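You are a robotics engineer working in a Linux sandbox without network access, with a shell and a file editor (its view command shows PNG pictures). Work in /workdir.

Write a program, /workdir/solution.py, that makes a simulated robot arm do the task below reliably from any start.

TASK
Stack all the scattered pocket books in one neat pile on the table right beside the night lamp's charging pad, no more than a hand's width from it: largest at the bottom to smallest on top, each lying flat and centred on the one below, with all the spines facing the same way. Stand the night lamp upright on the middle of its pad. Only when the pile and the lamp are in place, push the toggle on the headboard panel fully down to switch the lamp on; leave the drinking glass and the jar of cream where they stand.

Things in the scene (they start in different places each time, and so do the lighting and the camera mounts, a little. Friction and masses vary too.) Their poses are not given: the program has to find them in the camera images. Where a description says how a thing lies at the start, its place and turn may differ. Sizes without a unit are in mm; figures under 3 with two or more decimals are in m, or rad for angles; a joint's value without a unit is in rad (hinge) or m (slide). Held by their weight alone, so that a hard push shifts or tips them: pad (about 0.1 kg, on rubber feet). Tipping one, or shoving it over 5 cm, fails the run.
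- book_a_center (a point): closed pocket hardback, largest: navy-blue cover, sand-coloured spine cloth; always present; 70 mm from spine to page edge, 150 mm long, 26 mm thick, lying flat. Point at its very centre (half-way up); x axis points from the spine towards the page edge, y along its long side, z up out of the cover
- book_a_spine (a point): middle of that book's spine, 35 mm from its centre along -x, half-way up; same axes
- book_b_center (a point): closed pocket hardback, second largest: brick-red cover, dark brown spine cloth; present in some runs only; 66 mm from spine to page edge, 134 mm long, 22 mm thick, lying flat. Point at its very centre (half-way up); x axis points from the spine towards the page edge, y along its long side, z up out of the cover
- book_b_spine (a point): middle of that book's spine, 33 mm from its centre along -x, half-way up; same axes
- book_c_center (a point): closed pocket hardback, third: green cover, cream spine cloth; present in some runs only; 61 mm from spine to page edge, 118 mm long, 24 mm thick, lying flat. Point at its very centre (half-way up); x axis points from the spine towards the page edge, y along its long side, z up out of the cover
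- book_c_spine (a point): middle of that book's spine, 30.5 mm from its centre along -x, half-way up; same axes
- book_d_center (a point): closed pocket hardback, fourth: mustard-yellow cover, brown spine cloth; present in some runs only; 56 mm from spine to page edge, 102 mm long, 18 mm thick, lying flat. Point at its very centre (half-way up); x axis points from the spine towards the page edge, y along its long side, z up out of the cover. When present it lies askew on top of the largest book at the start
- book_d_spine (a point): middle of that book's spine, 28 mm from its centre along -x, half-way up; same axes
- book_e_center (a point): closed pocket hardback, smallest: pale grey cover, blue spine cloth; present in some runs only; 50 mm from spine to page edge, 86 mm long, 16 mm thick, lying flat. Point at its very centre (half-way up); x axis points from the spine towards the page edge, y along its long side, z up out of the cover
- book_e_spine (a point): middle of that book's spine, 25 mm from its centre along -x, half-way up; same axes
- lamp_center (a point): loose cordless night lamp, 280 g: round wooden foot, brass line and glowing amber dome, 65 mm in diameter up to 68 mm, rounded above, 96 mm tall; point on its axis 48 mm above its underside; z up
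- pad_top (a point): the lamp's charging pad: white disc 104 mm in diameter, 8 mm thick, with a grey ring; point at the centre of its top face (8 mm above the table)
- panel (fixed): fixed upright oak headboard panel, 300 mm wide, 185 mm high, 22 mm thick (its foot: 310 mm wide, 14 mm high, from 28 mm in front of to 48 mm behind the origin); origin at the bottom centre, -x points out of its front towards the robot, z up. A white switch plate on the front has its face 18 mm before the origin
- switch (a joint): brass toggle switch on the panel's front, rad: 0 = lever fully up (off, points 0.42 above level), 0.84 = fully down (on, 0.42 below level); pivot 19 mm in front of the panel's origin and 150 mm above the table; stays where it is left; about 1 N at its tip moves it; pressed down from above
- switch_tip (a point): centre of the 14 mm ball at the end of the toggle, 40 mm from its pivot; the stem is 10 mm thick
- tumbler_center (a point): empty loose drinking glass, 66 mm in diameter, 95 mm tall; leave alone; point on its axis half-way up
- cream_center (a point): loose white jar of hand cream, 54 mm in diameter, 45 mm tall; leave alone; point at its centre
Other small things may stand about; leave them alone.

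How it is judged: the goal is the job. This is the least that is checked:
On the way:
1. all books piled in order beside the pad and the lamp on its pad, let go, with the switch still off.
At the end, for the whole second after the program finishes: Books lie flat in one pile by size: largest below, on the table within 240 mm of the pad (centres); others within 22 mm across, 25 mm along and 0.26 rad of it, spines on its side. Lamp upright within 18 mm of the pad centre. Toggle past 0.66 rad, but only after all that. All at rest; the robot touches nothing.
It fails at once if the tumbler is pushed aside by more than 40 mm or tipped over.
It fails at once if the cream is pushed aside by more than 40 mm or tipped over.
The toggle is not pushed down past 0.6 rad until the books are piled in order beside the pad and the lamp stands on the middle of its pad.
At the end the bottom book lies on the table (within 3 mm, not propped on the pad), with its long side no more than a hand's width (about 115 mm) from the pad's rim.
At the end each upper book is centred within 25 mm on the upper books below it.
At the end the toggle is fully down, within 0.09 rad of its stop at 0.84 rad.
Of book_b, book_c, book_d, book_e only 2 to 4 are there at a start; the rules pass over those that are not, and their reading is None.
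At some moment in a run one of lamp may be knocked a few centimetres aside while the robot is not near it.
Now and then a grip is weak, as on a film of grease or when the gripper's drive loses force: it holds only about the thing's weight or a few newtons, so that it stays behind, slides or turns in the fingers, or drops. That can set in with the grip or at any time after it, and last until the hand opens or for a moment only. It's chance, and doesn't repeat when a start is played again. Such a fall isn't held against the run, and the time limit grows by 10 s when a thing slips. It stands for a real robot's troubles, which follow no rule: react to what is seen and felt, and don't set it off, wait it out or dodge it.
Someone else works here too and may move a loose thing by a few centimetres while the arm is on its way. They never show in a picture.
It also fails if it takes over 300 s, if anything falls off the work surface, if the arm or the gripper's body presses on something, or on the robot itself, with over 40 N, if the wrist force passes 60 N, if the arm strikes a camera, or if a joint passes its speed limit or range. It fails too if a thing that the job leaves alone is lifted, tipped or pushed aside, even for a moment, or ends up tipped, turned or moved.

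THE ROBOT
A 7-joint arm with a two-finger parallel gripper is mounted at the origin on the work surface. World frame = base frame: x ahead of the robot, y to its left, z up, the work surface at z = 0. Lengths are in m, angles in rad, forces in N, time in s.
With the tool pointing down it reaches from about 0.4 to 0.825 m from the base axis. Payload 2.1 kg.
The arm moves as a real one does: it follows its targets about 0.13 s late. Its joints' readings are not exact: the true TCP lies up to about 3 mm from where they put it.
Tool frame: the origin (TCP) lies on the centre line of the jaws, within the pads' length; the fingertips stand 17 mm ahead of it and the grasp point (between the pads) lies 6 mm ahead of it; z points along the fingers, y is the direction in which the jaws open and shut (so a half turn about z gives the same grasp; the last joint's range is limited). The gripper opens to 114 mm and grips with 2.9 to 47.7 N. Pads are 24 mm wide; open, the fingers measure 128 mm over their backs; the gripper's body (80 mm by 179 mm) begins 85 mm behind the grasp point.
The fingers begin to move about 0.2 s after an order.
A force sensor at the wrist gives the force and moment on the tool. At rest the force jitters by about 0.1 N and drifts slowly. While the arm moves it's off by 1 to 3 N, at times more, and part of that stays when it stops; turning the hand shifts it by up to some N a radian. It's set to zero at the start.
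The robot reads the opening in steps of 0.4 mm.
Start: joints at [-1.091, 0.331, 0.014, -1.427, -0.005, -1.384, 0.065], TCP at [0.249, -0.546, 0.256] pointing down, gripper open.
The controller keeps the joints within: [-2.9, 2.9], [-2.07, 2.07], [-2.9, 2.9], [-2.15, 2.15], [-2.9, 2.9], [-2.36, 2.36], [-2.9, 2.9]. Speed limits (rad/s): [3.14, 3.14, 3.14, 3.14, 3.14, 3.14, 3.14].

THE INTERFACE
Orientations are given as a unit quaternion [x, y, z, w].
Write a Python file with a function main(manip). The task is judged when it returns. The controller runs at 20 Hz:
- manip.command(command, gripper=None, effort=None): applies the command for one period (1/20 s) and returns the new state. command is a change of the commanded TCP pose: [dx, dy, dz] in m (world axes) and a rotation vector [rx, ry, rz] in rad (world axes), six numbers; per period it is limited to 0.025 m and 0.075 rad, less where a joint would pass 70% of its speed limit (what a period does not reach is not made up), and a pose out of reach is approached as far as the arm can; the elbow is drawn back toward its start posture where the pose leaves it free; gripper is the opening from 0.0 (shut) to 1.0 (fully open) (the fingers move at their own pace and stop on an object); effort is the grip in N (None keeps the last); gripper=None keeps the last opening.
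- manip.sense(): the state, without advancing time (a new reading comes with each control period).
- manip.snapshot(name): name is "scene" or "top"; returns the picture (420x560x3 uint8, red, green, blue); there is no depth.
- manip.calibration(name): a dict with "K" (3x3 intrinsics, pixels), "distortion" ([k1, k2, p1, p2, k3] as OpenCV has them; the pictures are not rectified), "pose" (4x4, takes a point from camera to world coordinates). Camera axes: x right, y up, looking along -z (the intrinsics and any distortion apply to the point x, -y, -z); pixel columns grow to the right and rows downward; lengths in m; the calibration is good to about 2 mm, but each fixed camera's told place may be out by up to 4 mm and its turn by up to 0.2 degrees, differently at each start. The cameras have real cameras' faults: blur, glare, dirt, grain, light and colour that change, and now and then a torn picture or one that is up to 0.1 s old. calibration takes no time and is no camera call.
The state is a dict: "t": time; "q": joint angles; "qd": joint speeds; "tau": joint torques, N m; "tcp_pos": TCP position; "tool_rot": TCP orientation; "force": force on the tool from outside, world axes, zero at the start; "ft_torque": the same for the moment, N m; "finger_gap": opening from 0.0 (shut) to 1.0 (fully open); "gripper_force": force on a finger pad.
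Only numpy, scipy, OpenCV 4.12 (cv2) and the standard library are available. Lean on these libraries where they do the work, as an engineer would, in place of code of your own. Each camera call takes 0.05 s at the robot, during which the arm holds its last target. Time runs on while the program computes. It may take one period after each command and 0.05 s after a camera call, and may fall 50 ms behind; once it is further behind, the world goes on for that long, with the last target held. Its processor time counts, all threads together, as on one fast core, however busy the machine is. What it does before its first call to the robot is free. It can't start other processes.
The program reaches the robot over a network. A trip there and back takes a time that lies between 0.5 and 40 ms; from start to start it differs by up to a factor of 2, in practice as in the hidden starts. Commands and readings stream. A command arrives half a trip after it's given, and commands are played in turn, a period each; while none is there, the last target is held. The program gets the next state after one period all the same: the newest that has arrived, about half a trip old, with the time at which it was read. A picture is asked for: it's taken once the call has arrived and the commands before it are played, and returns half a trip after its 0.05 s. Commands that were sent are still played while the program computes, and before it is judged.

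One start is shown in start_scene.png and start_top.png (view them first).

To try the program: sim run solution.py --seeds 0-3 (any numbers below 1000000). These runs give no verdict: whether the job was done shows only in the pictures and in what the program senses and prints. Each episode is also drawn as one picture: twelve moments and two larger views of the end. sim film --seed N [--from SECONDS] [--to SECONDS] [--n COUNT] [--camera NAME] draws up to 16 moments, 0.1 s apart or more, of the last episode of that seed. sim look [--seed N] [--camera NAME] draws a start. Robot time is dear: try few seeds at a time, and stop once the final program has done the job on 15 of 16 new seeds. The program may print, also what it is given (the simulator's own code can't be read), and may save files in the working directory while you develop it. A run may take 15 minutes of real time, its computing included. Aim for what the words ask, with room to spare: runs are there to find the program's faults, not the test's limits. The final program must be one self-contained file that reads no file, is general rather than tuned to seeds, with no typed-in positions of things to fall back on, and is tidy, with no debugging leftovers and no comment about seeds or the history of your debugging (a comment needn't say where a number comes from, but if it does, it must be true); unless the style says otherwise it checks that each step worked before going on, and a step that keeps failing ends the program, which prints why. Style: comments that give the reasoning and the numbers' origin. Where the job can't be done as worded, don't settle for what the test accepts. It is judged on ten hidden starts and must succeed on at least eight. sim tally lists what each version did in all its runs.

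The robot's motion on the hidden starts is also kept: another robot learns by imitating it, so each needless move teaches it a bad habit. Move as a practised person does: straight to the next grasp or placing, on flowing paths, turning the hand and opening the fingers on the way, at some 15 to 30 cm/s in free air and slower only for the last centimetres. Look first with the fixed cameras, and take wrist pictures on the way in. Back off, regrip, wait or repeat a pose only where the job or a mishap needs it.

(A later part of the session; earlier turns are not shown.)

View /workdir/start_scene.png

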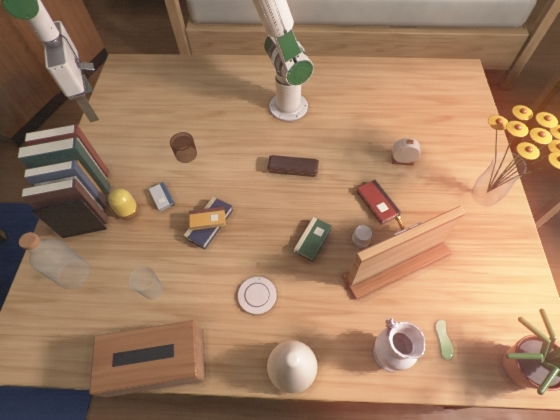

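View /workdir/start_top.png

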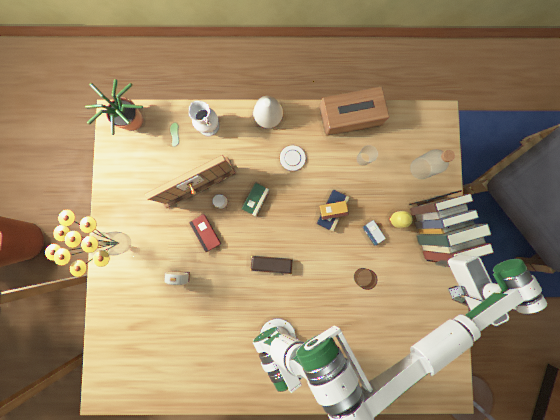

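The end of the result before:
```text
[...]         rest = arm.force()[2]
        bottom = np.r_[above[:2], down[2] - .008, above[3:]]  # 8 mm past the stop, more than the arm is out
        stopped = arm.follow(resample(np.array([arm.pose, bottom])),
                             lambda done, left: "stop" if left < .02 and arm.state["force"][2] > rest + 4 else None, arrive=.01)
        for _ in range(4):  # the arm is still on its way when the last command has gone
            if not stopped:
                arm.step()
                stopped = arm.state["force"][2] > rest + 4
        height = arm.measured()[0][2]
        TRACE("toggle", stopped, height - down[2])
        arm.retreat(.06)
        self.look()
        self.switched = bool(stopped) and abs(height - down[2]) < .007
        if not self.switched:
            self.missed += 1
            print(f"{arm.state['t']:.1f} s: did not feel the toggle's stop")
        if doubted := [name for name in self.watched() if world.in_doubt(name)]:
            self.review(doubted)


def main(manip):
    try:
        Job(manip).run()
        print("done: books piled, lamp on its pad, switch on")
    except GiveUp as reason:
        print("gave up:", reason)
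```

```bash
cd /workdir; cat dev/p1.py | head -c 18000
```

```bash
cd /workdir; cat dev/p1.py | tail -c +18001; cat dev/trace_tail.py; cat dev/pic.py
```

```bash
cd /workdir; export OMP_NUM_THREADS=1; python3 dev/pic.py 1664e065 26 32; ls pics | tail -5; sim tally | tail -30
```

```text
import copy
import itertools
from collections import deque

import cv2
import numpy as np
from scipy import ndimage, optimize
from scipy.spatial.transform import Rotation

cv2.setNumThreads(1)  # all threads' time is charged, so more of them gain nothing


class GiveUp(Exception):
    """A step keeps failing or cannot be done; the message says why."""


def wrap(angle):
    return (angle + np.pi) % (2 * np.pi) - np.pi


def rot_z(a):
    return np.array([[np.cos(a), -np.sin(a), 0], [np.sin(a), np.cos(a), 0], [0, 0, 1]])


def rot_y(a):
    return np.array([[np.cos(a), 0, np.sin(a)], [0, 1, 0], [-np.sin(a), 0, np.cos(a)]])


def corners(xs, ys, zs):
    return np.array(list(itertools.product(xs, ys, zs)), float)


def circle(radius, z, count=20):
    a = np.arange(count) * 2 * np.pi / count
    return np.c_[radius * np.cos(a), radius * np.sin(a), np.full(count, z)]


def span(low, high, step):
    """Evenly spaced values from low to high, at most step apart."""
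    return np.linspace(low, high, int(np.ceil((high - low) / step)) + 1)


# ---------------------------------------------------------------------------- the robot's shape

# Axis of each joint and the offset that follows it, fitted to logged joint and TCP readings.
CHAIN = [(rot_z, 1, (0, .0664, .2136)), (rot_y, 1, (0, 0, 0)), (rot_z, 1, (0, -.0674, .475)),
         (rot_y, -1, (0, 0, 0)), (rot_z, 1, (0, -.036, .4515)), (rot_y, -1, (0, 0, 0)), (rot_z, 1, (0, 0, .3232))]
SHOULDER_HEIGHT, UPPER_ARM, FOREARM, WRIST_LENGTH = (link[2][2] for link in CHAIN[::2])
STAGGER = sum(link[2][1] for link in CHAIN)  # how far the wrist is to the side of the shoulder's plane
START_JOINTS = (-1.091, .331, .014, -1.427, -.005, -1.384, .065)  # from the task
OPENING, FINGERTIP = .114, .017


def hand_boxes(gap):
    """The hand as boxes (x, y, z ranges in the tool frame), the two fingers first.

    The task's 80 mm body is, in the pictures, a 44 mm slab with a bracket on its -x side.
    """
    inner, outer = gap / 2, gap / 2 + .008
    return np.array([[(-.012, .012), (inner, outer), (-.079, FINGERTIP)],
                     [(-.012, .012), (-outer, -inner), (-.079, FINGERTIP)],
                     [(-.022, .022), (-.0895, .0895), (-.182, -.079)],
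                     [(-.058, -.022), (-.015, .015), (-.125, -.079)],
                     [(-.03, .03), (-.03, .03), (-WRIST_LENGTH, -.182)]])


def link_frames(joints):
    """(Far end, axes) of the link after each joint; the last is the tool's, which is half a turn on."""
    axes, point, frames = np.eye(3), np.zeros(3), []
    for (turn, sign, offset), q in zip(CHAIN, joints):
        axes = axes @ turn(sign * q)
        point = point + axes @ offset
        frames.append((point, axes))
    return frames[:-1] + [(point, axes @ rot_z(np.pi))]


def robot_outline(state):
    """Corner points of convex pieces that together cover the arm and the hand."""
    (shoulder, _), _, (elbow, upper), _, (wrist, fore), _, tool = link_frames(state["q"])
    # Link and motor sizes are read off the pictures, rounded up.
    links = [(shoulder, upper, (-.07, .07), (-.15, .1), (-.07, .55)),
             (elbow, fore, (-.045, .045), (-.055, .055), (0, .45)),
             (wrist, fore, (-.05, .05), (-.04, .125), (-.05, .05))]
    links += [(*tool, *box) for box in hand_boxes(state["finger_gap"] * OPENING)]
    return [origin + corners(*box) @ frame.T for origin, frame, *box in links]


# ---------------------------------------------------------------------------- the things

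# Colours are red, green, blue as multiples of the table's wood nearby, which cancels most of the
# lighting. They were fitted to practice pictures from both cameras.
COLOURS = {
    "book_a": (.39, .49, .85), "book_a spine": (.9, .98, 1.08),
    "book_b": (.84, .52, .64), "book_b spine": (.49, .46, .59),
    "book_c": (.49, .75, .79), "book_c spine": (1.07, 1.24, 1.44),
    "book_d": (1.18, 1.14, .85), "book_d spine": (.61, .47, .56),
    "book_e": (1.03, 1.25, 1.63), "book_e spine": (.46, .62, .96),
    "label": (1.15, 1.37, 1.66), "pages": (.59, .61, .68),
    "lamp": (1.11, 1.22, .88), "lamp foot": (.58, .46, .47),
    "pad": (1.08, 1.28, 1.62), "pad ring": (.55, .6, .82),
    "cream": (1.14, 1.34, 1.67), "cream side": (.74, .79, .9),
    "tumbler": (.93, .98, 1.07),
}


class Thing:
    """A loose thing: pose is x, y, yaw; base is the height of its underside."""
    pose, base, quality = None, 0., 0.

    def at(self, pose, base=None):
        other = copy.copy(self)
        other.pose = np.array(pose, float)
        other.base = self.base if base is None else base
        return other

    @property
    def xy(self):
        return self.pose[:2]

    @property
    def top(self):
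        return self.base + self.height

    def to_world(self, points):
        return points @ rot_z(self.pose[2]).T + (*self.xy, self.base)

    def to_local(self, xy):
        return (xy - self.xy) @ rot_z(self.pose[2])[:2, :2]


def box_skin(xs, ys, zs, step=.01):
    """Points on the top and the sides of a box."""
    points = corners(span(*xs, step), span(*ys, step), span(*zs, step))
    return points[np.isin(points[:, 0], xs) | np.isin(points[:, 1], ys) | (points[:, 2] == zs[1])]


class Book(Thing):
    freedoms = 3

    def __init__(self, name, width, length, height):
        self.name, self.width, self.length, self.height = name, width, length, height
        xs, ys, zs = (-width / 2, width / 2), (-length / 2, length / 2), (0, height)
        self.hull, self.skin = corners(xs, ys, zs), box_skin(xs, ys, zs)
        # Painted in this order, which leaves a side showing only where it faces the camera.
        # The cloth strip's and the label's proportions are read off the pictures.
        self.faces = [(self.hull, "pages"),
                      (corners(xs[:1], ys, zs), name + " spine"),
                      (corners(xs, ys, zs[1:]), name),
                      (corners((xs[0], xs[0] + .0125), ys, zs[1:]), name + " spine"),
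                      (corners((-.1 * width, .3 * width), (.1 * length, .3 * length), zs[1:]), "label")]

    def outside(self, xy):
        """Signed distance of points from the footprint."""
        d = np.abs(self.to_local(xy)) - (self.width / 2, self.length / 2)
        return np.linalg.norm(np.maximum(d, 0), axis=-1) + np.minimum(d.max(axis=-1), 0)


class Round(Thing):
    freedoms = 2

    def __init__(self, name, width, height, faces):
        self.name, self.width, self.length, self.height = name, width, width, height
        self.faces = [(np.vstack([circle(*ring) for ring in rings]), colour) for colour, *rings in faces]
        self.hull = np.vstack([points for points, _ in self.faces])
        self.skin = np.vstack([circle(width / 2, z, 32) for z in span(0, height, .008)]
                              + [circle(r, height) for r in span(0, width / 2, .008)])

    def outside(self, xy):
        return np.linalg.norm(xy - self.xy, axis=-1) - self.width / 2


class FallenLamp(Book):
    """The lamp on its side, with its dome towards +y."""

    def __init__(self, lamp):
        super().__init__(lamp.name, lamp.width, lamp.height, lamp.width)
        self.faces = [(face[:, [0, 2, 1]] + (0, -lamp.height / 2, lamp.width / 2), colour) for face, colour in lamp.faces]
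        self.hull = np.vstack([face for face, _ in self.faces])


def make_things():
    """Sizes are the task's; the rings (radius, height) inside those sizes are read off the pictures."""
    things = [Book("book_a", .070, .150, .026), Book("book_b", .066, .134, .022), Book("book_c", .061, .118, .024),
              Book("book_d", .056, .102, .018), Book("book_e", .050, .086, .016),
              Round("lamp", .065, .096, [("lamp foot", (.0325, 0), (.0325, .018)),
                                         ("lamp", (.0325, .018), (.0325, .068), (.026, .085), (.012, .096))]),
              Round("pad", .104, .008, [("pad", (.052, .002), (.052, .008)), ("pad ring", (.0335, .008)),
                                        ("pad", (.0305, .008))]),
              Round("cream", .054, .045, [("cream side", (.027, 0), (.027, .03), (.024, .045)),
                                          ("cream", (.024, .045))]),
              Round("tumbler", .066, .095, [("tumbler", (.027, 0), (.033, .095))])]
    return {thing.name: thing for thing in things}


class Panel(Thing):
    """The headboard panel with its toggle; all sizes but the plate's width and height are the task's."""
    BOARD = (-.011, .011), (-.15, .15), (0, .185)
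    FOOT = (-.028, .048), (-.155, .155), (0, .014)
    PLATE = (-.018, -.011), (-.045, .045), (.105, .185)
    TOGGLE = (-.063, -.018), (-.007, .007), (.14, .174)
    skin = np.vstack([box_skin(*box) for box in (BOARD, FOOT, PLATE, TOGGLE)])

    @staticmethod
    def lever(angle, along=.04):
        """The point on the toggle at that distance from its pivot."""
        return np.array([-.019 - along * np.cos(.42 - angle), 0, .15 + along * np.sin(.42 - angle)])

    def outline(self):
        return [self.to_world(corners(*box)) for box in (self.BOARD, self.FOOT, self.TOGGLE)]


# ---------------------------------------------------------------------------- seeing

# Relative colour -> brightness, red against green, blue against yellow. Brightness counts less,
# as shadows change it and leave the other two alone.
OPPONENT = np.array([[.15, .15, .15], [1, -1, 0], [-.5, -.5, 1]], np.float32)
WOOD = OPPONENT.sum(axis=1)
SHADES = {name: tuple((OPPONENT @ rgb).tolist()) for name, rgb in COLOURS.items()}

# The part of the table plane that is searched: everything in front of the base that the hand can come near.
CELL = .005
GRID = np.stack(np.meshgrid(np.arange(.1, 1., CELL), np.arange(-.75, .75, CELL), indexing="ij"), axis=-1)
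GRID_RADIUS = np.linalg.norm(GRID, axis=-1)


def fill(image, pixels, value):
    """Paint the convex hull of sub-pixel points."""
    cv2.fillConvexPoly(image, cv2.convexHull(np.round(pixels * 16).astype(np.int32)), value, cv2.LINE_8, 4)


def sample(image, pixels):
    return cv2.remap(image, pixels.astype(np.float32), None, cv2.INTER_LINEAR)


class Camera:
    def __init__(self, name, calibration, pictures):
        self.name, self.matrix, self.distortion = name, calibration["K"].tolist(), calibration["distortion"].tolist()
        self.axes = calibration["pose"][:3, :3] * (1, -1, -1)
        self.place = calibration["pose"][:3, 3].copy()
        self.first = np.median(pictures, axis=0).astype(np.float32) + 1  # the median drops a torn picture
        # A median over some 80 pixels is wider than any small thing, so it leaves the lit wood.
        small = cv2.resize(self.first, None, fx=.25, fy=.25, interpolation=cv2.INTER_AREA)
        small = cv2.medianBlur(np.clip(small, 8, 255).astype(np.uint8), 21).astype(np.float32)
        self.wood = cv2.resize(cv2.GaussianBlur(small, (0, 0), 2), self.first.shape[1::-1])
        self.colour = cv2.transform(self.first / self.wood, OPPONENT)
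        self.hidden = np.zeros(self.first.shape[:2], np.uint8)
        self.plans = {}

    def project(self, points):
        """OpenCV's lens model written out, as cv2.projectPoints is slow on whole grids."""
        p = (points - self.place.astype(points.dtype)) @ self.axes.astype(points.dtype)
        depth = np.maximum(p[..., 2], .05)
        x, y = np.clip(p[..., 0] / depth, -1.3, 1.3), np.clip(p[..., 1] / depth, -1.3, 1.3)
        (k1, k2, p1, p2, k3), ((fx, _, cx), (_, fy, cy), _) = self.distortion, self.matrix
        r2 = np.minimum(x * x + y * y, 1.5)  # the polynomial turns back far outside the picture
        radial = 1 + r2 * (k1 + r2 * (k2 + r2 * k3))
        u = x * radial + 2 * p1 * x * y + p2 * (r2 + 2 * x * x)
        v = y * radial + p1 * (r2 + 2 * y * y) + 2 * p2 * x * y
        return np.stack([u * fx + cx, v * fy + cy], axis=-1)

    def plan_view(self, image, z):
        """The image as it falls on the horizontal plane at height z, on GRID."""
        key = round(z, 3)
        if key not in self.plans:
            self.plans[key] = self.project(np.dstack([GRID, np.full(GRID.shape[:2], z)]).astype(np.float32))
        return sample(image, self.plans[key])

    def shift(self, xy):
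        self.place[:2] += xy
        self.plans = {}

    def hide(self, pieces):
        """Mark what is behind these convex pieces as unseen."""
        self.hidden[:] = 0
        for piece in pieces:
            fill(self.hidden, self.project(piece), 1)
        self.hidden = cv2.dilate(self.hidden, np.ones((5, 5), np.uint8))

    def update(self, picture):
        """Take in a new picture. Flicker and exposure are undone row by row against the first one."""
        picture = picture.astype(np.float32) + 1
        gain = np.median((picture / self.first)[:, 120:440:4], axis=1)
        gain = ndimage.median_filter(gain, (9, 1), mode="nearest")
        self.colour = cv2.transform(picture / (self.wood * gain[:, None]), OPPONENT)


class Patch:
    """One camera's pixels around a thing, and the means to draw that thing into them."""
    FINE = 3  # drawn this much finer than the pixels, for sub-pixel edges

    def __init__(self, camera, thing, others, margin):
        self.camera = camera
        pixels = camera.project(thing.to_world(thing.hull))
        size = np.array(camera.hidden.shape[::-1])
        self.origin = np.clip(pixels.min(axis=0) - margin, 0, size - 4).astype(int)
        end = np.clip(pixels.max(axis=0) + margin + 1, self.origin + 4, size).astype(int)
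        window = np.s_[self.origin[1]:end[1], self.origin[0]:end[0]]
        self.seen, self.hidden = camera.colour[window], camera.hidden[window].copy()
        self.size = tuple((end - self.origin).tolist())
        self.backdrop = np.tile(WOOD, (self.size[1] * self.FINE, self.size[0] * self.FINE, 1))
        front = np.zeros_like(self.hidden)
        for other in sorted(others, key=lambda t: t.top):
            if np.linalg.norm(other.xy - thing.xy) > .25:
                continue
            if self.covers(other, thing):
                fill(front, camera.project(other.to_world(other.hull)) - self.origin, 1)
            else:
                self.paint(self.backdrop, other)
        self.hidden |= cv2.dilate(front, np.ones((3, 3), np.uint8))

    def covers(self, other, thing):
        """Whether other is in front: it is higher up, or beside the thing on the camera's side."""
        if other.base >= thing.top - .004 or thing.base >= other.top - .004:
            return other.base > thing.base
        ground = self.camera.place[:2]
        return other.name != "tumbler" and np.linalg.norm(other.xy - ground) < np.linalg.norm(thing.xy - ground)

    def paint(self, canvas, thing):
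        points = thing.to_world(np.vstack([face for face, _ in thing.faces]))
        pixels = (self.camera.project(points) - self.origin + .5) * self.FINE - .5
        for face, colour in thing.faces:
            fill(canvas, pixels[:len(face)], SHADES[colour])
            pixels = pixels[len(face):]
        if thing.name == "tumbler":  # no tint where the camera looks through its mouth at its bottom
            pixels = (self.camera.project(points) - self.origin + .5) * self.FINE - .5
            area, clear = cv2.intersectConvexConvex(*np.split(pixels.astype(np.float32), 2))
            if area > 1:
                fill(canvas, clear, WOOD.tolist())

    def draw(self, thing, blur):
        canvas = self.backdrop.copy()
        if thing is not None:
            self.paint(canvas, thing)
        return cv2.GaussianBlur(cv2.resize(canvas, self.size, interpolation=cv2.INTER_AREA), (0, 0), blur)

    def region(self, thing, rim):
        """The visible pixels on the thing and rim pixels around it, and the visible share of the thing."""
        body = np.zeros_like(self.hidden)
        fill(body, self.camera.project(thing.to_world(thing.hull)) - self.origin, 1)
        share = (body > self.hidden).sum() / max(body.sum(), 1)
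        return cv2.dilate(body, np.ones((2 * rim + 1,) * 2, np.uint8)) > self.hidden, share


def relight(drawn, seen):
    """Residual and gain after the best gain and offset, which stand for shadow and haze."""
    drawn, seen = drawn - drawn.mean(axis=0), seen - seen.mean(axis=0)
    gain = np.clip((drawn * seen).sum() / ((drawn * drawn).sum() + 1e-6), .35, 1.5)
    return seen - gain * drawn, gain


def fit(cameras, thing, others, blurs=(1.6, .8, .8)):
    """Gauss-Newton fit of the drawn thing to the pictures, one step for each blur.

    The result's quality is the share of the pictures' pattern there that only this thing explains;
    its share is how much of it the better camera sees.
    """
    patches = [Patch(camera, thing, others, 4 + 2 * len(blurs)) for camera in cameras]
    nudges = np.diag([.002, .002, .04])[:thing.freedoms]  # each about half a pixel at the thing's edge
    for blur in blurs:
        rows, errors = [np.eye(thing.freedoms) * .01], [np.zeros(thing.freedoms)]  # damps what is not seen
        for patch in patches:
            region, share = patch.region(thing, 2 + int(blur))
            if share < .1:
                continue
            drawn = patch.draw(thing, np.hypot(blur, .6))[region]  # the lens blurs by some 0.6 pixels
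            error, gain = relight(drawn, cv2.GaussianBlur(patch.seen, (0, 0), blur)[region])
            slopes = np.stack([patch.draw(thing.at(thing.pose + nudge), np.hypot(blur, .6))[region] - drawn
                               for nudge in nudges], axis=-1)
            square = (error * error).sum(axis=1, keepdims=True)
            weight = (1 + square / (4 * np.median(square) + 1e-6)) ** -.5  # glints and shadows count less
            rows.append((gain * weight[..., None] * (slopes - slopes.mean(axis=0))).reshape(-1, thing.freedoms))
            errors.append((weight * error).ravel())
        step = np.linalg.lstsq(np.vstack(rows), np.concatenate(errors), rcond=None)[0]
        thing = thing.at(thing.pose + np.clip(1.2 * step, -5, 5) @ nudges)  # 1.2: such steps fall short
    thing = thing.at(thing.pose)
    thing.
```

```text
share, qualities, weights = 0., [0.], [1e-6]
    for patch in patches:
        region, share = patch.region(thing, 3)
        thing.share = max(thing.share, share)
        if share >= .1:
            seen = cv2.GaussianBlur(patch.seen, (0, 0), .8)[region]
            with_it, without = (np.square(relight(patch.draw(t, 1.)[region], seen)[0]).sum() for t in (thing, None))
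            qualities.append(max(1 - with_it / (without + 1e-6), -.2))
            weights.append(share)
    thing.quality = np.average(qualities, weights=weights)
    return thing


def likeness(camera, thing, others, z):
    """On GRID at height z: how much each cell has the thing's main colour (0 to 1), and whether it is seen."""
    seen = 1 - camera.hidden
    for other in others:
        if other.top > thing.base + .004 and other.name != "tumbler":
            fill(seen, camera.project(other.to_world(other.hull)), 0)
    seen = camera.plan_view(seen, z).astype(np.float32)
    light, red, blue = cv2.split(cv2.GaussianBlur(camera.plan_view(camera.colour, z), (0, 0), .8))
    if thing.name == "tumbler":  # glass only makes the wood a little greyer than it is beside it
        grey = blue - red
        grey -= cv2.medianBlur(np.clip(128 + 400 * grey, 0, 255).astype(np.uint8), 31) / np.float32(400) - .32
        return np.clip(grey / .1, 0, 1) * (grey < .35) * (light > .3) * seen, seen
    own_light, own_red, own_blue = SHADES[thing.name]
    # The tint may be anywhere from under half strength (shadow, haze) to one and a half (bright light).
    power = own_red ** 2 + own_blue ** 2
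    strength = np.clip((red * own_red + blue * own_blue) / power, .4, 1.5)
    distance = ((red - strength * own_red) ** 2 + (blue - strength * own_blue) ** 2) / (.1 * power + .001)
    return np.exp(-np.minimum(distance + ((light / own_light - 1) / .55) ** 2, 20)) * seen, seen


def candidates(cameras, thing, others, allowed, count):
    """Places where the thing's colour fills its footprint but not the ground around it; a book both ways round."""
    z = thing.top if thing.height < .05 else thing.base + .6 * thing.height
    like, seen = np.sum([likeness(camera, thing, others, z) for camera in cameras], axis=0)
    like = (like + .03) / (seen + .1)  # ground that neither camera sees counts as a weak maybe
    reach = 19  # cells: the largest book's half diagonal and a rim
    around = np.moveaxis(np.mgrid[-reach:reach + 1, -reach:reach + 1], 0, -1).reshape(-1, 2) * CELL
    yaws = np.arange(12) * np.pi / 12 if thing.freedoms == 3 else np.zeros(1)
    distance = np.array([thing.at((0, 0, yaw)).outside(around) for yaw in yaws]).T
    inside, rim = distance < 0, (distance > .006) & (distance < .018)
    kernels = (inside / inside.sum(axis=0) - .6 * rim / rim.sum(axis=0)).astype(np.float32)
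    # Only the cells with most of that colour around them are worth the full test.
    size = int(thing.length / CELL) | 1
    rough = np.where(allowed, cv2.blur(like, (size, size)) - .5 * cv2.blur(like, (2 * size, 2 * size)), -1)[::2, ::2]
    cells = 2 * np.array(np.unravel_index(np.argsort(-rough, axis=None)[:min(2500, allowed.sum() // 4)], rough.shape))
    windows = np.lib.stride_tricks.sliding_window_view(np.pad(like, reach), (2 * reach + 1,) * 2)
    scores = windows[tuple(cells)].reshape(-1, len(kernels)) @ kernels
    places, poses = GRID[tuple(cells)], []
    for _ in range(count):
        cell, turn = np.unravel_index(scores.argmax(), scores.shape)
        if scores[cell, turn] < .06:
            break
        poses.append([(*places[cell], yaws[turn] + flip) for flip in (0, np.pi)[:thing.freedoms - 1]])
        scores[np.linalg.norm(places - places[cell], axis=1) < .03] = 0
    return poses


def rested(thing, supports):
    """The thing at the height of the highest flat thing under its middle."""
    return thing.at(thing.pose, max([s.top for s in supports if s.height < .03 and s.outside(thing.xy) < 0], default=0.))


def search(cameras, thing, others, allowed, count=12, supports=None):
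    """The best fit among the likeliest places. Given supports, its height follows them; else it is kept."""
    fits = []
    for poses in candidates(cameras, thing, others, allowed, count):
        guesses = [thing.at(pose) if supports is None else rested(thing.at(pose), supports) for pose in poses]
        best = max((fit(cameras, guess, others, (2.,)) for guess in guesses), key=lambda t: t.quality)
        if best.quality > .15:
            fits.append(fit(cameras, best, others))
            if fits[-1].quality > .72:  # nothing false has fitted this well
                break
    return max(fits, key=lambda t: t.quality, default=None)


def brass(camera):
    """Per pixel, how much yellower it is than its surroundings at the scale of the toggle's stem."""
    yellow = cv2.GaussianBlur(-camera.colour[..., 2], (0, 0), 1.)
    return cv2.morphologyEx(yellow, cv2.MORPH_TOPHAT, np.ones((9, 9), np.uint8))


def panel_score(cameras, layers, poses):
    """How well each pose explains the pictures: straight edges, a white plate and a brass stem."""
    runs = []  # runs of 6 pairs of points that straddle an edge
    for (xs, ys, zs), count in ((Panel.BOARD, 18), (Panel.FOOT, 12)):
        runs += [[(x - .003, y, zs[1]), (x + .003, y, zs[1])] for x in xs for y in np.linspace(*ys, count)]
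        runs += [[(x, y - .003, zs[1]), (x, y + .003, zs[1])] for y in ys for x in np.linspace(*xs, 8)[1:-1]]
    stem = [Panel.lever(0, along) for along in (.02, .03, .04)]
    plate = corners([-.018], (-.06, .06, -.03, .03), (.14, .175))  # first beside it, then on it
    points = np.vstack([stem, plate, np.reshape(runs, (-1, 3))])
    poses = np.asarray(poses)
    flat = (points[:, 0] + 1j * points[:, 1]) * np.exp(1j * poses[:, 2:]) + poses[:, :1] + 1j * poses[:, 1:2]
    world = np.stack([flat.real, flat.imag, np.broadcast_to(points[:, 2], flat.shape)], axis=-1).astype(np.float32)
    total = 0
    for camera, layer in zip(cameras, layers):
        on_stem, on_plate, on_edges = np.split(sample(layer, camera.project(world)), [3, 11], axis=1)
        sides = on_edges[..., :3].reshape(len(poses), -1, 6, 2, 3)
        steps = sides[..., 0, :] - sides[..., 1, :]
        contrast, scatter = np.linalg.norm(steps.mean(axis=2), axis=-1), np.linalg.norm(steps.std(axis=2), axis=-1)
        total += (contrast / (contrast + scatter + .1)).mean(axis=1)  # clutter has contrast too, but uneven
        total += np.minimum(on_stem[..., 3], .15).mean(axis=1)
        if camera.name == "top":  # the other camera looks at the panel's back
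            blue = on_plate[..., 2] - on_plate[..., 0]
            total += np.clip(np.median(blue[:, 4:], axis=1) - blue[:, :4].max(axis=1), -.1, .15)
    return total / len(cameras)


def find_panel(cameras):
    """The panel is wood on wood, so every long straight line is tried as one of its top edges."""
    layers = [np.dstack([np.log(cv2.GaussianBlur(c.first, (0, 0), .6) + 10), brass(c)]) for c in cameras]
    lines = []
    for camera in cameras:
        plan = camera.plan_view(camera.first.mean(axis=2), Panel.BOARD[2][1])
        found = cv2.createLineSegmentDetector().detect(np.clip(plan, 0, 255).astype(np.uint8))[0]
        lines += [] if found is None else list(found.reshape(-1, 2, 2)[..., ::-1] * CELL + GRID[0, 0])
    poses = []
    for a, b in lines:
        middle, length = (a + b) / 2, np.linalg.norm(b - a)
        normal = np.array([b[1] - a[1], a[0] - b[0]]) / length
        normal *= np.sign(normal @ middle)
        # The panel's front is towards the robot, and its toggle is within reach.
        if .09 < length < .34 and .45 < normal @ middle and np.linalg.norm(middle) < .9:
            yaw, slack = np.arctan2(normal[1], normal[0]), max(.15 - length / 2, 0) + .012
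            poses += [(*(middle - rot_z(yaw)[:2, :2] @ (x, y)), yaw)
                      for x in Panel.BOARD[0] for y in span(-slack, slack, .008)]
    if not poses:
        return None
    scores = np.concatenate([panel_score(cameras, layers, poses[i:i + 64]) for i in range(0, len(poses), 64)])
    results = []
    for _ in range(2):
        guess = poses[scores.argmax()]
        scores[np.linalg.norm((np.array(poses) - guess)[:, :2], axis=1) < .015] = -1
        simplex = guess + np.vstack([np.zeros(3), np.diag([.004, .004, .02])])
        results.append(optimize.minimize(lambda pose: -panel_score(cameras, layers, [pose])[0], guess,
                                         method="Nelder-Mead",
                                         options={"initial_simplex": simplex, "xatol": 1e-3, "fatol": 2e-3}))
    best = min(results, key=lambda result: result.fun)
    panel = Panel().at(best.x)
    panel.quality = -best.fun
    panel.rival = [len(poses),scores[np.linalg.norm((np.array(poses) - best.x)[:, :2], axis=1) > .1].max(initial=0)]+[-r.fun for r in results]
    return panel


PRESENT = .3  # in practice pictures true things fitted better than 0.4, false ones (pale ones apart) worse than 0.2


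def is_grey_book(cameras, book):
    """Tells the grey book from other pale things of its size, whose dark side is not blue."""
    ratios = []
    for x in (-book.width / 2 + .006, 0):
        line = book.to_world(corners([x], np.linspace(-.03, .01, 6), [book.height]))[None]
        rgb = np.mean([sample(camera.first, camera.project(line))[0] for camera in cameras], axis=(0, 1))
        ratios.append(rgb[2] / rgb[0])
    book.blue = ratios[0] / ratios[1]
    # In practice pictures the book fitted better than 0.7 and a white clock at most 0.55.
    return book.quality > (.5 if ratios[0] > 1.15 * ratios[1] else .66)


def find_things(cameras, panel):
    """Every task thing in the first pictures. The surest is taken first, so look-alikes cannot steal its place."""
    things, found = make_things(), {}
    (front, back), (_, side), _ = Panel.FOOT
    open_ground = (GRID_RADIUS > .36) & (np.abs(panel.to_local(GRID) - ((back + front) / 2, 0))
                                         > (back + .01, side + .01)).any(axis=-1)
    in_reach = open_ground & (GRID_RADIUS < .85)
    tumbler, upper = things.pop("tumbler"), things.pop("book_d")
    upper.base = things["book_a"].height  # the task says that it starts on the largest book, which it partly hides
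    if (upper := search(cameras, upper, [], in_reach)) and upper.quality > PRESENT:
        found["book_d"] = upper
    guesses = {name: search(cameras, thing, list(found.values()), in_reach) for name, thing in things.items()}
    while guesses := {name: guess for name, guess in guesses.items() if guess}:
        best = guesses.pop(max(guesses, key=lambda name: guesses[name].quality))
        if best.quality < PRESENT or best.name == "book_e" and not is_grey_book(cameras, best):
            continue
        found[best.name] = best
        for name, guess in guesses.items():
            if best.outside(guess.xy) < .02:
                guesses[name] = search(cameras, things[name], list(found.values()), in_reach)
    free = open_ground & (GRID_RADIUS < .92)
    for thing in found.values():
        free &= thing.outside(GRID) > .025
    if tumbler := search(cameras, tumbler, list(found.values()), free, 24):
        found["tumbler"] = tumbler
    return found


def align(cameras, things):
    """Each camera is told a few mm wrong. Shift both so that they agree, on the middle between them."""
    gaps = []
    for thing in things:
        if thing.height < .05:
            one, two = (fit([camera], thing, [t for t in things if t is not thing], (1., .8)) for camera in cameras)
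            if min(one.quality, two.quality) > .4:
                gaps.append(one.xy - two.xy)
    if gaps:
        cameras[0].shift(-np.median(gaps, axis=0) / 2)
        cameras[1].shift(np.median(gaps, axis=0) / 2)
    return gaps


def bare_wood(camera):
    """The table's colour everywhere, carried smoothly under things too large for the median in Camera."""
    small = cv2.resize(camera.first, None, fx=.125, fy=.125, interpolation=cv2.INTER_AREA)
    table = np.zeros(small.shape[:2], np.float32)
    fill(table, camera.project(corners((.1, .85), (-.5, .5), [0])) / 8, 1)
    bare = table > 0
    for blur in (12, 7, 5):
        weight = bare.astype(np.float32) + 1e-4 * table
        wood = cv2.GaussianBlur(small * weight[..., None], (0, 0), blur)
        wood = (wood + 1e-6) / (cv2.GaussianBlur(weight, (0, 0), blur)[..., None] + 1e-8)
        light, red, blue = cv2.split(cv2.transform(small / wood, OPPONENT))
        bare = (np.hypot(red, blue) < .07) & (light > .85 * WOOD[0])
    return cv2.resize(wood, camera.first.shape[1::-1])


def clutter_heights(cameras, things):
    """Heights on GRID of whatever else stands on the table, from its outlines in the two cameras."""
    masks, lights = [], []  # masks: 0 bare table, 1 cannot tell, 2 something
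    for camera in cameras:
        light, red, blue = cv2.split(cv2.GaussianBlur(cv2.transform(camera.first / bare_wood(camera), OPPONENT), (0, 0), 1.))
        light /= WOOD[0]
        solid = (np.hypot(red, blue) > .1 * light + .03) | (light < .4)  # shadows are untinted, and lighter than this
        doubtful = (np.hypot(red, blue) > .06 * light + .02) | (light < .72)
        solid = cv2.morphologyEx(solid.astype(np.uint8), cv2.MORPH_CLOSE, np.ones((5, 5), np.uint8))
        known = camera.hidden.copy()
        for thing in things:
            fill(known, camera.project(thing.to_world(thing.hull)), 1)
        known = cv2.dilate(known, np.ones((5, 5), np.uint8))
        solid = cv2.morphologyEx(solid * (1 - known), cv2.MORPH_OPEN, np.ones((3, 3), np.uint8))
        masks.append(np.maximum(2 * solid, known | cv2.morphologyEx(doubtful.astype(np.uint8), cv2.MORPH_CLOSE, np.ones((5, 5), np.uint8))))
        camera.mask = masks[-1]
        lights.append(camera.plan_view(np.where(known, np.nan, light).astype(np.float32), 0.))
    one, two = (camera.plan_view(mask, .005) for camera, mask in zip(cameras, masks))
    standing = cv2.morphologyEx((one * two >= 2).astype(np.uint8), cv2.MORPH_OPEN, np.ones((3, 3), np.uint8)) > 0
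    # A tinted shadow is no obstacle. Lying in the table's plane, it looks the same from both cameras,
    # whereas a raised thing covers different ground in each.
    blobs, count = ndimage.label(standing)
    differs = (np.abs(lights[0] - lights[1]) > .25) | (np.abs(one.astype(int) - two) == 2)
    raised = ndimage.sum_labels(differs, ndimage.maximum_filter(blobs, 9), np.arange(count + 1)) >= 15
    certain = ndimage.mean(one * two == 4, blobs, np.arange(count + 1)) > .5
    standing &= (raised | certain)[blobs]
    # A column over a cell can only be as tall as it stays inside both outlines.
    levels = np.arange(.005, .3, .01, dtype=np.float32)
    voxels = np.empty((standing.sum(), len(levels), 3), np.float32)
    voxels[..., :2], voxels[..., 2] = GRID[standing][:, None], levels
    pixels = [np.clip(camera.project(voxels) + .5, 0, np.subtract(mask.shape[::-1], 1)).astype(np.int32)
              for camera, mask in zip(cameras, masks)]
    views = [mask[p[..., 1], p[..., 0]] for mask, p in zip(masks, pixels)]
    inside = np.logical_and.accumulate((views[0] > 0) & (views[1] > 0), axis=1)
    # That bound is far too high over wide things, so each blob is cut down to the height its outlines call for.
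    blob = np.broadcast_to(blobs[standing][:, None], inside.shape)
    needed = np.zeros(count + 1)
    for p, view in zip(pixels, views):
        use = inside & (view == 2)
        z, owner, ray = voxels[..., 2][use], blob[use], (p[..., 1] // 2 * 1000 + p[..., 0] // 2)[use]
        order = np.argsort(z, kind="stable")
        lowest = order[np.unique(ray[order], return_index=True)[1]]
        for label in np.unique(owner[lowest]):
            needed[label] = max(needed[label], np.percentile(z[lowest][owner[lowest] == label], 98))
    heights = np.zeros(standing.shape)
    heights[standing] = np.minimum(.01 * inside.sum(axis=1), 1.2 * needed[blobs[standing]] + .01)  # with some to spare
    return heights

import pickle, time, traceback
LOG=[];_M=[None]
def TRACE(*a):
    a=[(x.pose.copy(),x.base,x.quality,getattr(x,'share',0)) if isinstance(x,Thing) else x for x in a]
    LOG.append((_M[0].sense()['t'],time.process_time(),*a))
_main=main
class Wrap:
    def __init__(s,m): s.m=m; s.pics=[]
    def __getattr__(s,k): return getattr(s.m,k)
    def snapshot(s,n):
        p=s.m.snapshot(n); s.pics.append((n,s.m.sense(),p)); return p
def main(manip):
    w=Wrap(manip);_M[0]=manip
    try: _main(w)
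    except Exception: traceback.print_exc()
    for n in('scene','top'): w.snapshot(n)
    cal={n:manip.calibration(n) for n in('scene','top')}
    k='%08x'%(int(cal['top']['pose'][0,3]*1e9)%2**32); print('KEY',k)
    pickle.dump((LOG,w.pics,cal),open('runs/%s.pkl'%k,'wb'))
import sys;sys.path.insert(0,'dev')
from core import *
import pickle
LOG,pics,cal=pickle.load(open(f'runs/{sys.argv[1]}.pkl','rb'))
cams={n:Camera(n,cal[n],[p for m,s,p in pics[:6] if m==n]) for n in cal}
t0,t1=map(float,sys.argv[2:4]);out=[]
for n,s,p in pics:
    if t0<=s['t']<=t1:
        c=cams[n];ctr=np.array([*map(float,sys.argv[4:6]),.02]) if len(sys.argv)>4 else s['tcp_pos']
        u=c.project(ctr).astype(int);c.hide(robot_outline(s));k=5
        im=cv2.resize(p,None,fx=k,fy=k,interpolation=cv2.INTER_CUBIC)
        cv2.drawContours(im,cv2.findContours(cv2.resize(c.hidden,None,fx=k,fy=k,interpolation=cv2.INTER_NEAREST),cv2.RETR_LIST,1)[0],-1,(0,255,255),1)
        im=cv2.copyMakeBorder(im,250,250,250,250,0)[u[1]*k:u[1]*k+500,u[0]*k:u[0]*k+500].copy();cv2.putText(im,'%.2f'%s['t'],(5,20),0,.6,(255,255,255));out.append(im)
out=out[:12]
while len(out)%4: out.append(0*out[0])
cv2.imwrite('/tmp/a.png',np.vstack([np.hstack(out[i:i+4]) for i in range(0,len(out),4)])[...,::-1])
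```

```text
film_61_12.png
film_63_12.png
film_63_2.png
look_1.png
part_0_10.png
version 1, dev/grab.py: 1 runs, on seeds 0; peak wrist force 0 N, highest fall 0 mm, largest shift of a thing to be left alone 0 mm
version 2, dev/grab.py: 48 runs, on seeds 0-47; peak wrist force 0 N, highest fall 0 mm, largest shift of a thing to be left alone 0 mm
version 3, dev/probe.py: 1 runs, on seeds 1; peak wrist force 1 N, highest fall 0 mm, largest shift of a thing to be left alone 0 mm
version 4, dev/dbg.py: 1 runs, on seeds 7; peak wrist force 9 N, highest fall 0 mm, largest shift of a thing to be left alone 0 mm
version 5, dev/dbg.py: 3 runs, on seeds 3-5; peak wrist force 42 N, highest fall 1 mm, largest shift of a thing to be left alone 0 mm
version 6, dev/dbg.py: 3 runs, on seeds 4,14,38; peak wrist force 10 N, highest fall 1 mm, largest shift of a thing to be left alone 0 mm
version 7, dev/drop.py: 2 runs, on seeds 10,12; peak wrist force 29 N, highest fall 35 mm, largest shift of a thing to be left alone 123 mm
version 8, dev/drop.py: 2 runs, on seeds 10,12; peak wrist force 43 N, highest fall 62 mm, largest shift of a thing to be left alone 0 mm
version 9, dev/drop.py: 2 runs, on seeds 2,12; peak wrist force 24 N, highest fall 106 mm, largest shift of a thing to be left alone 0 mm
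The program as it stands hasn't run.
```

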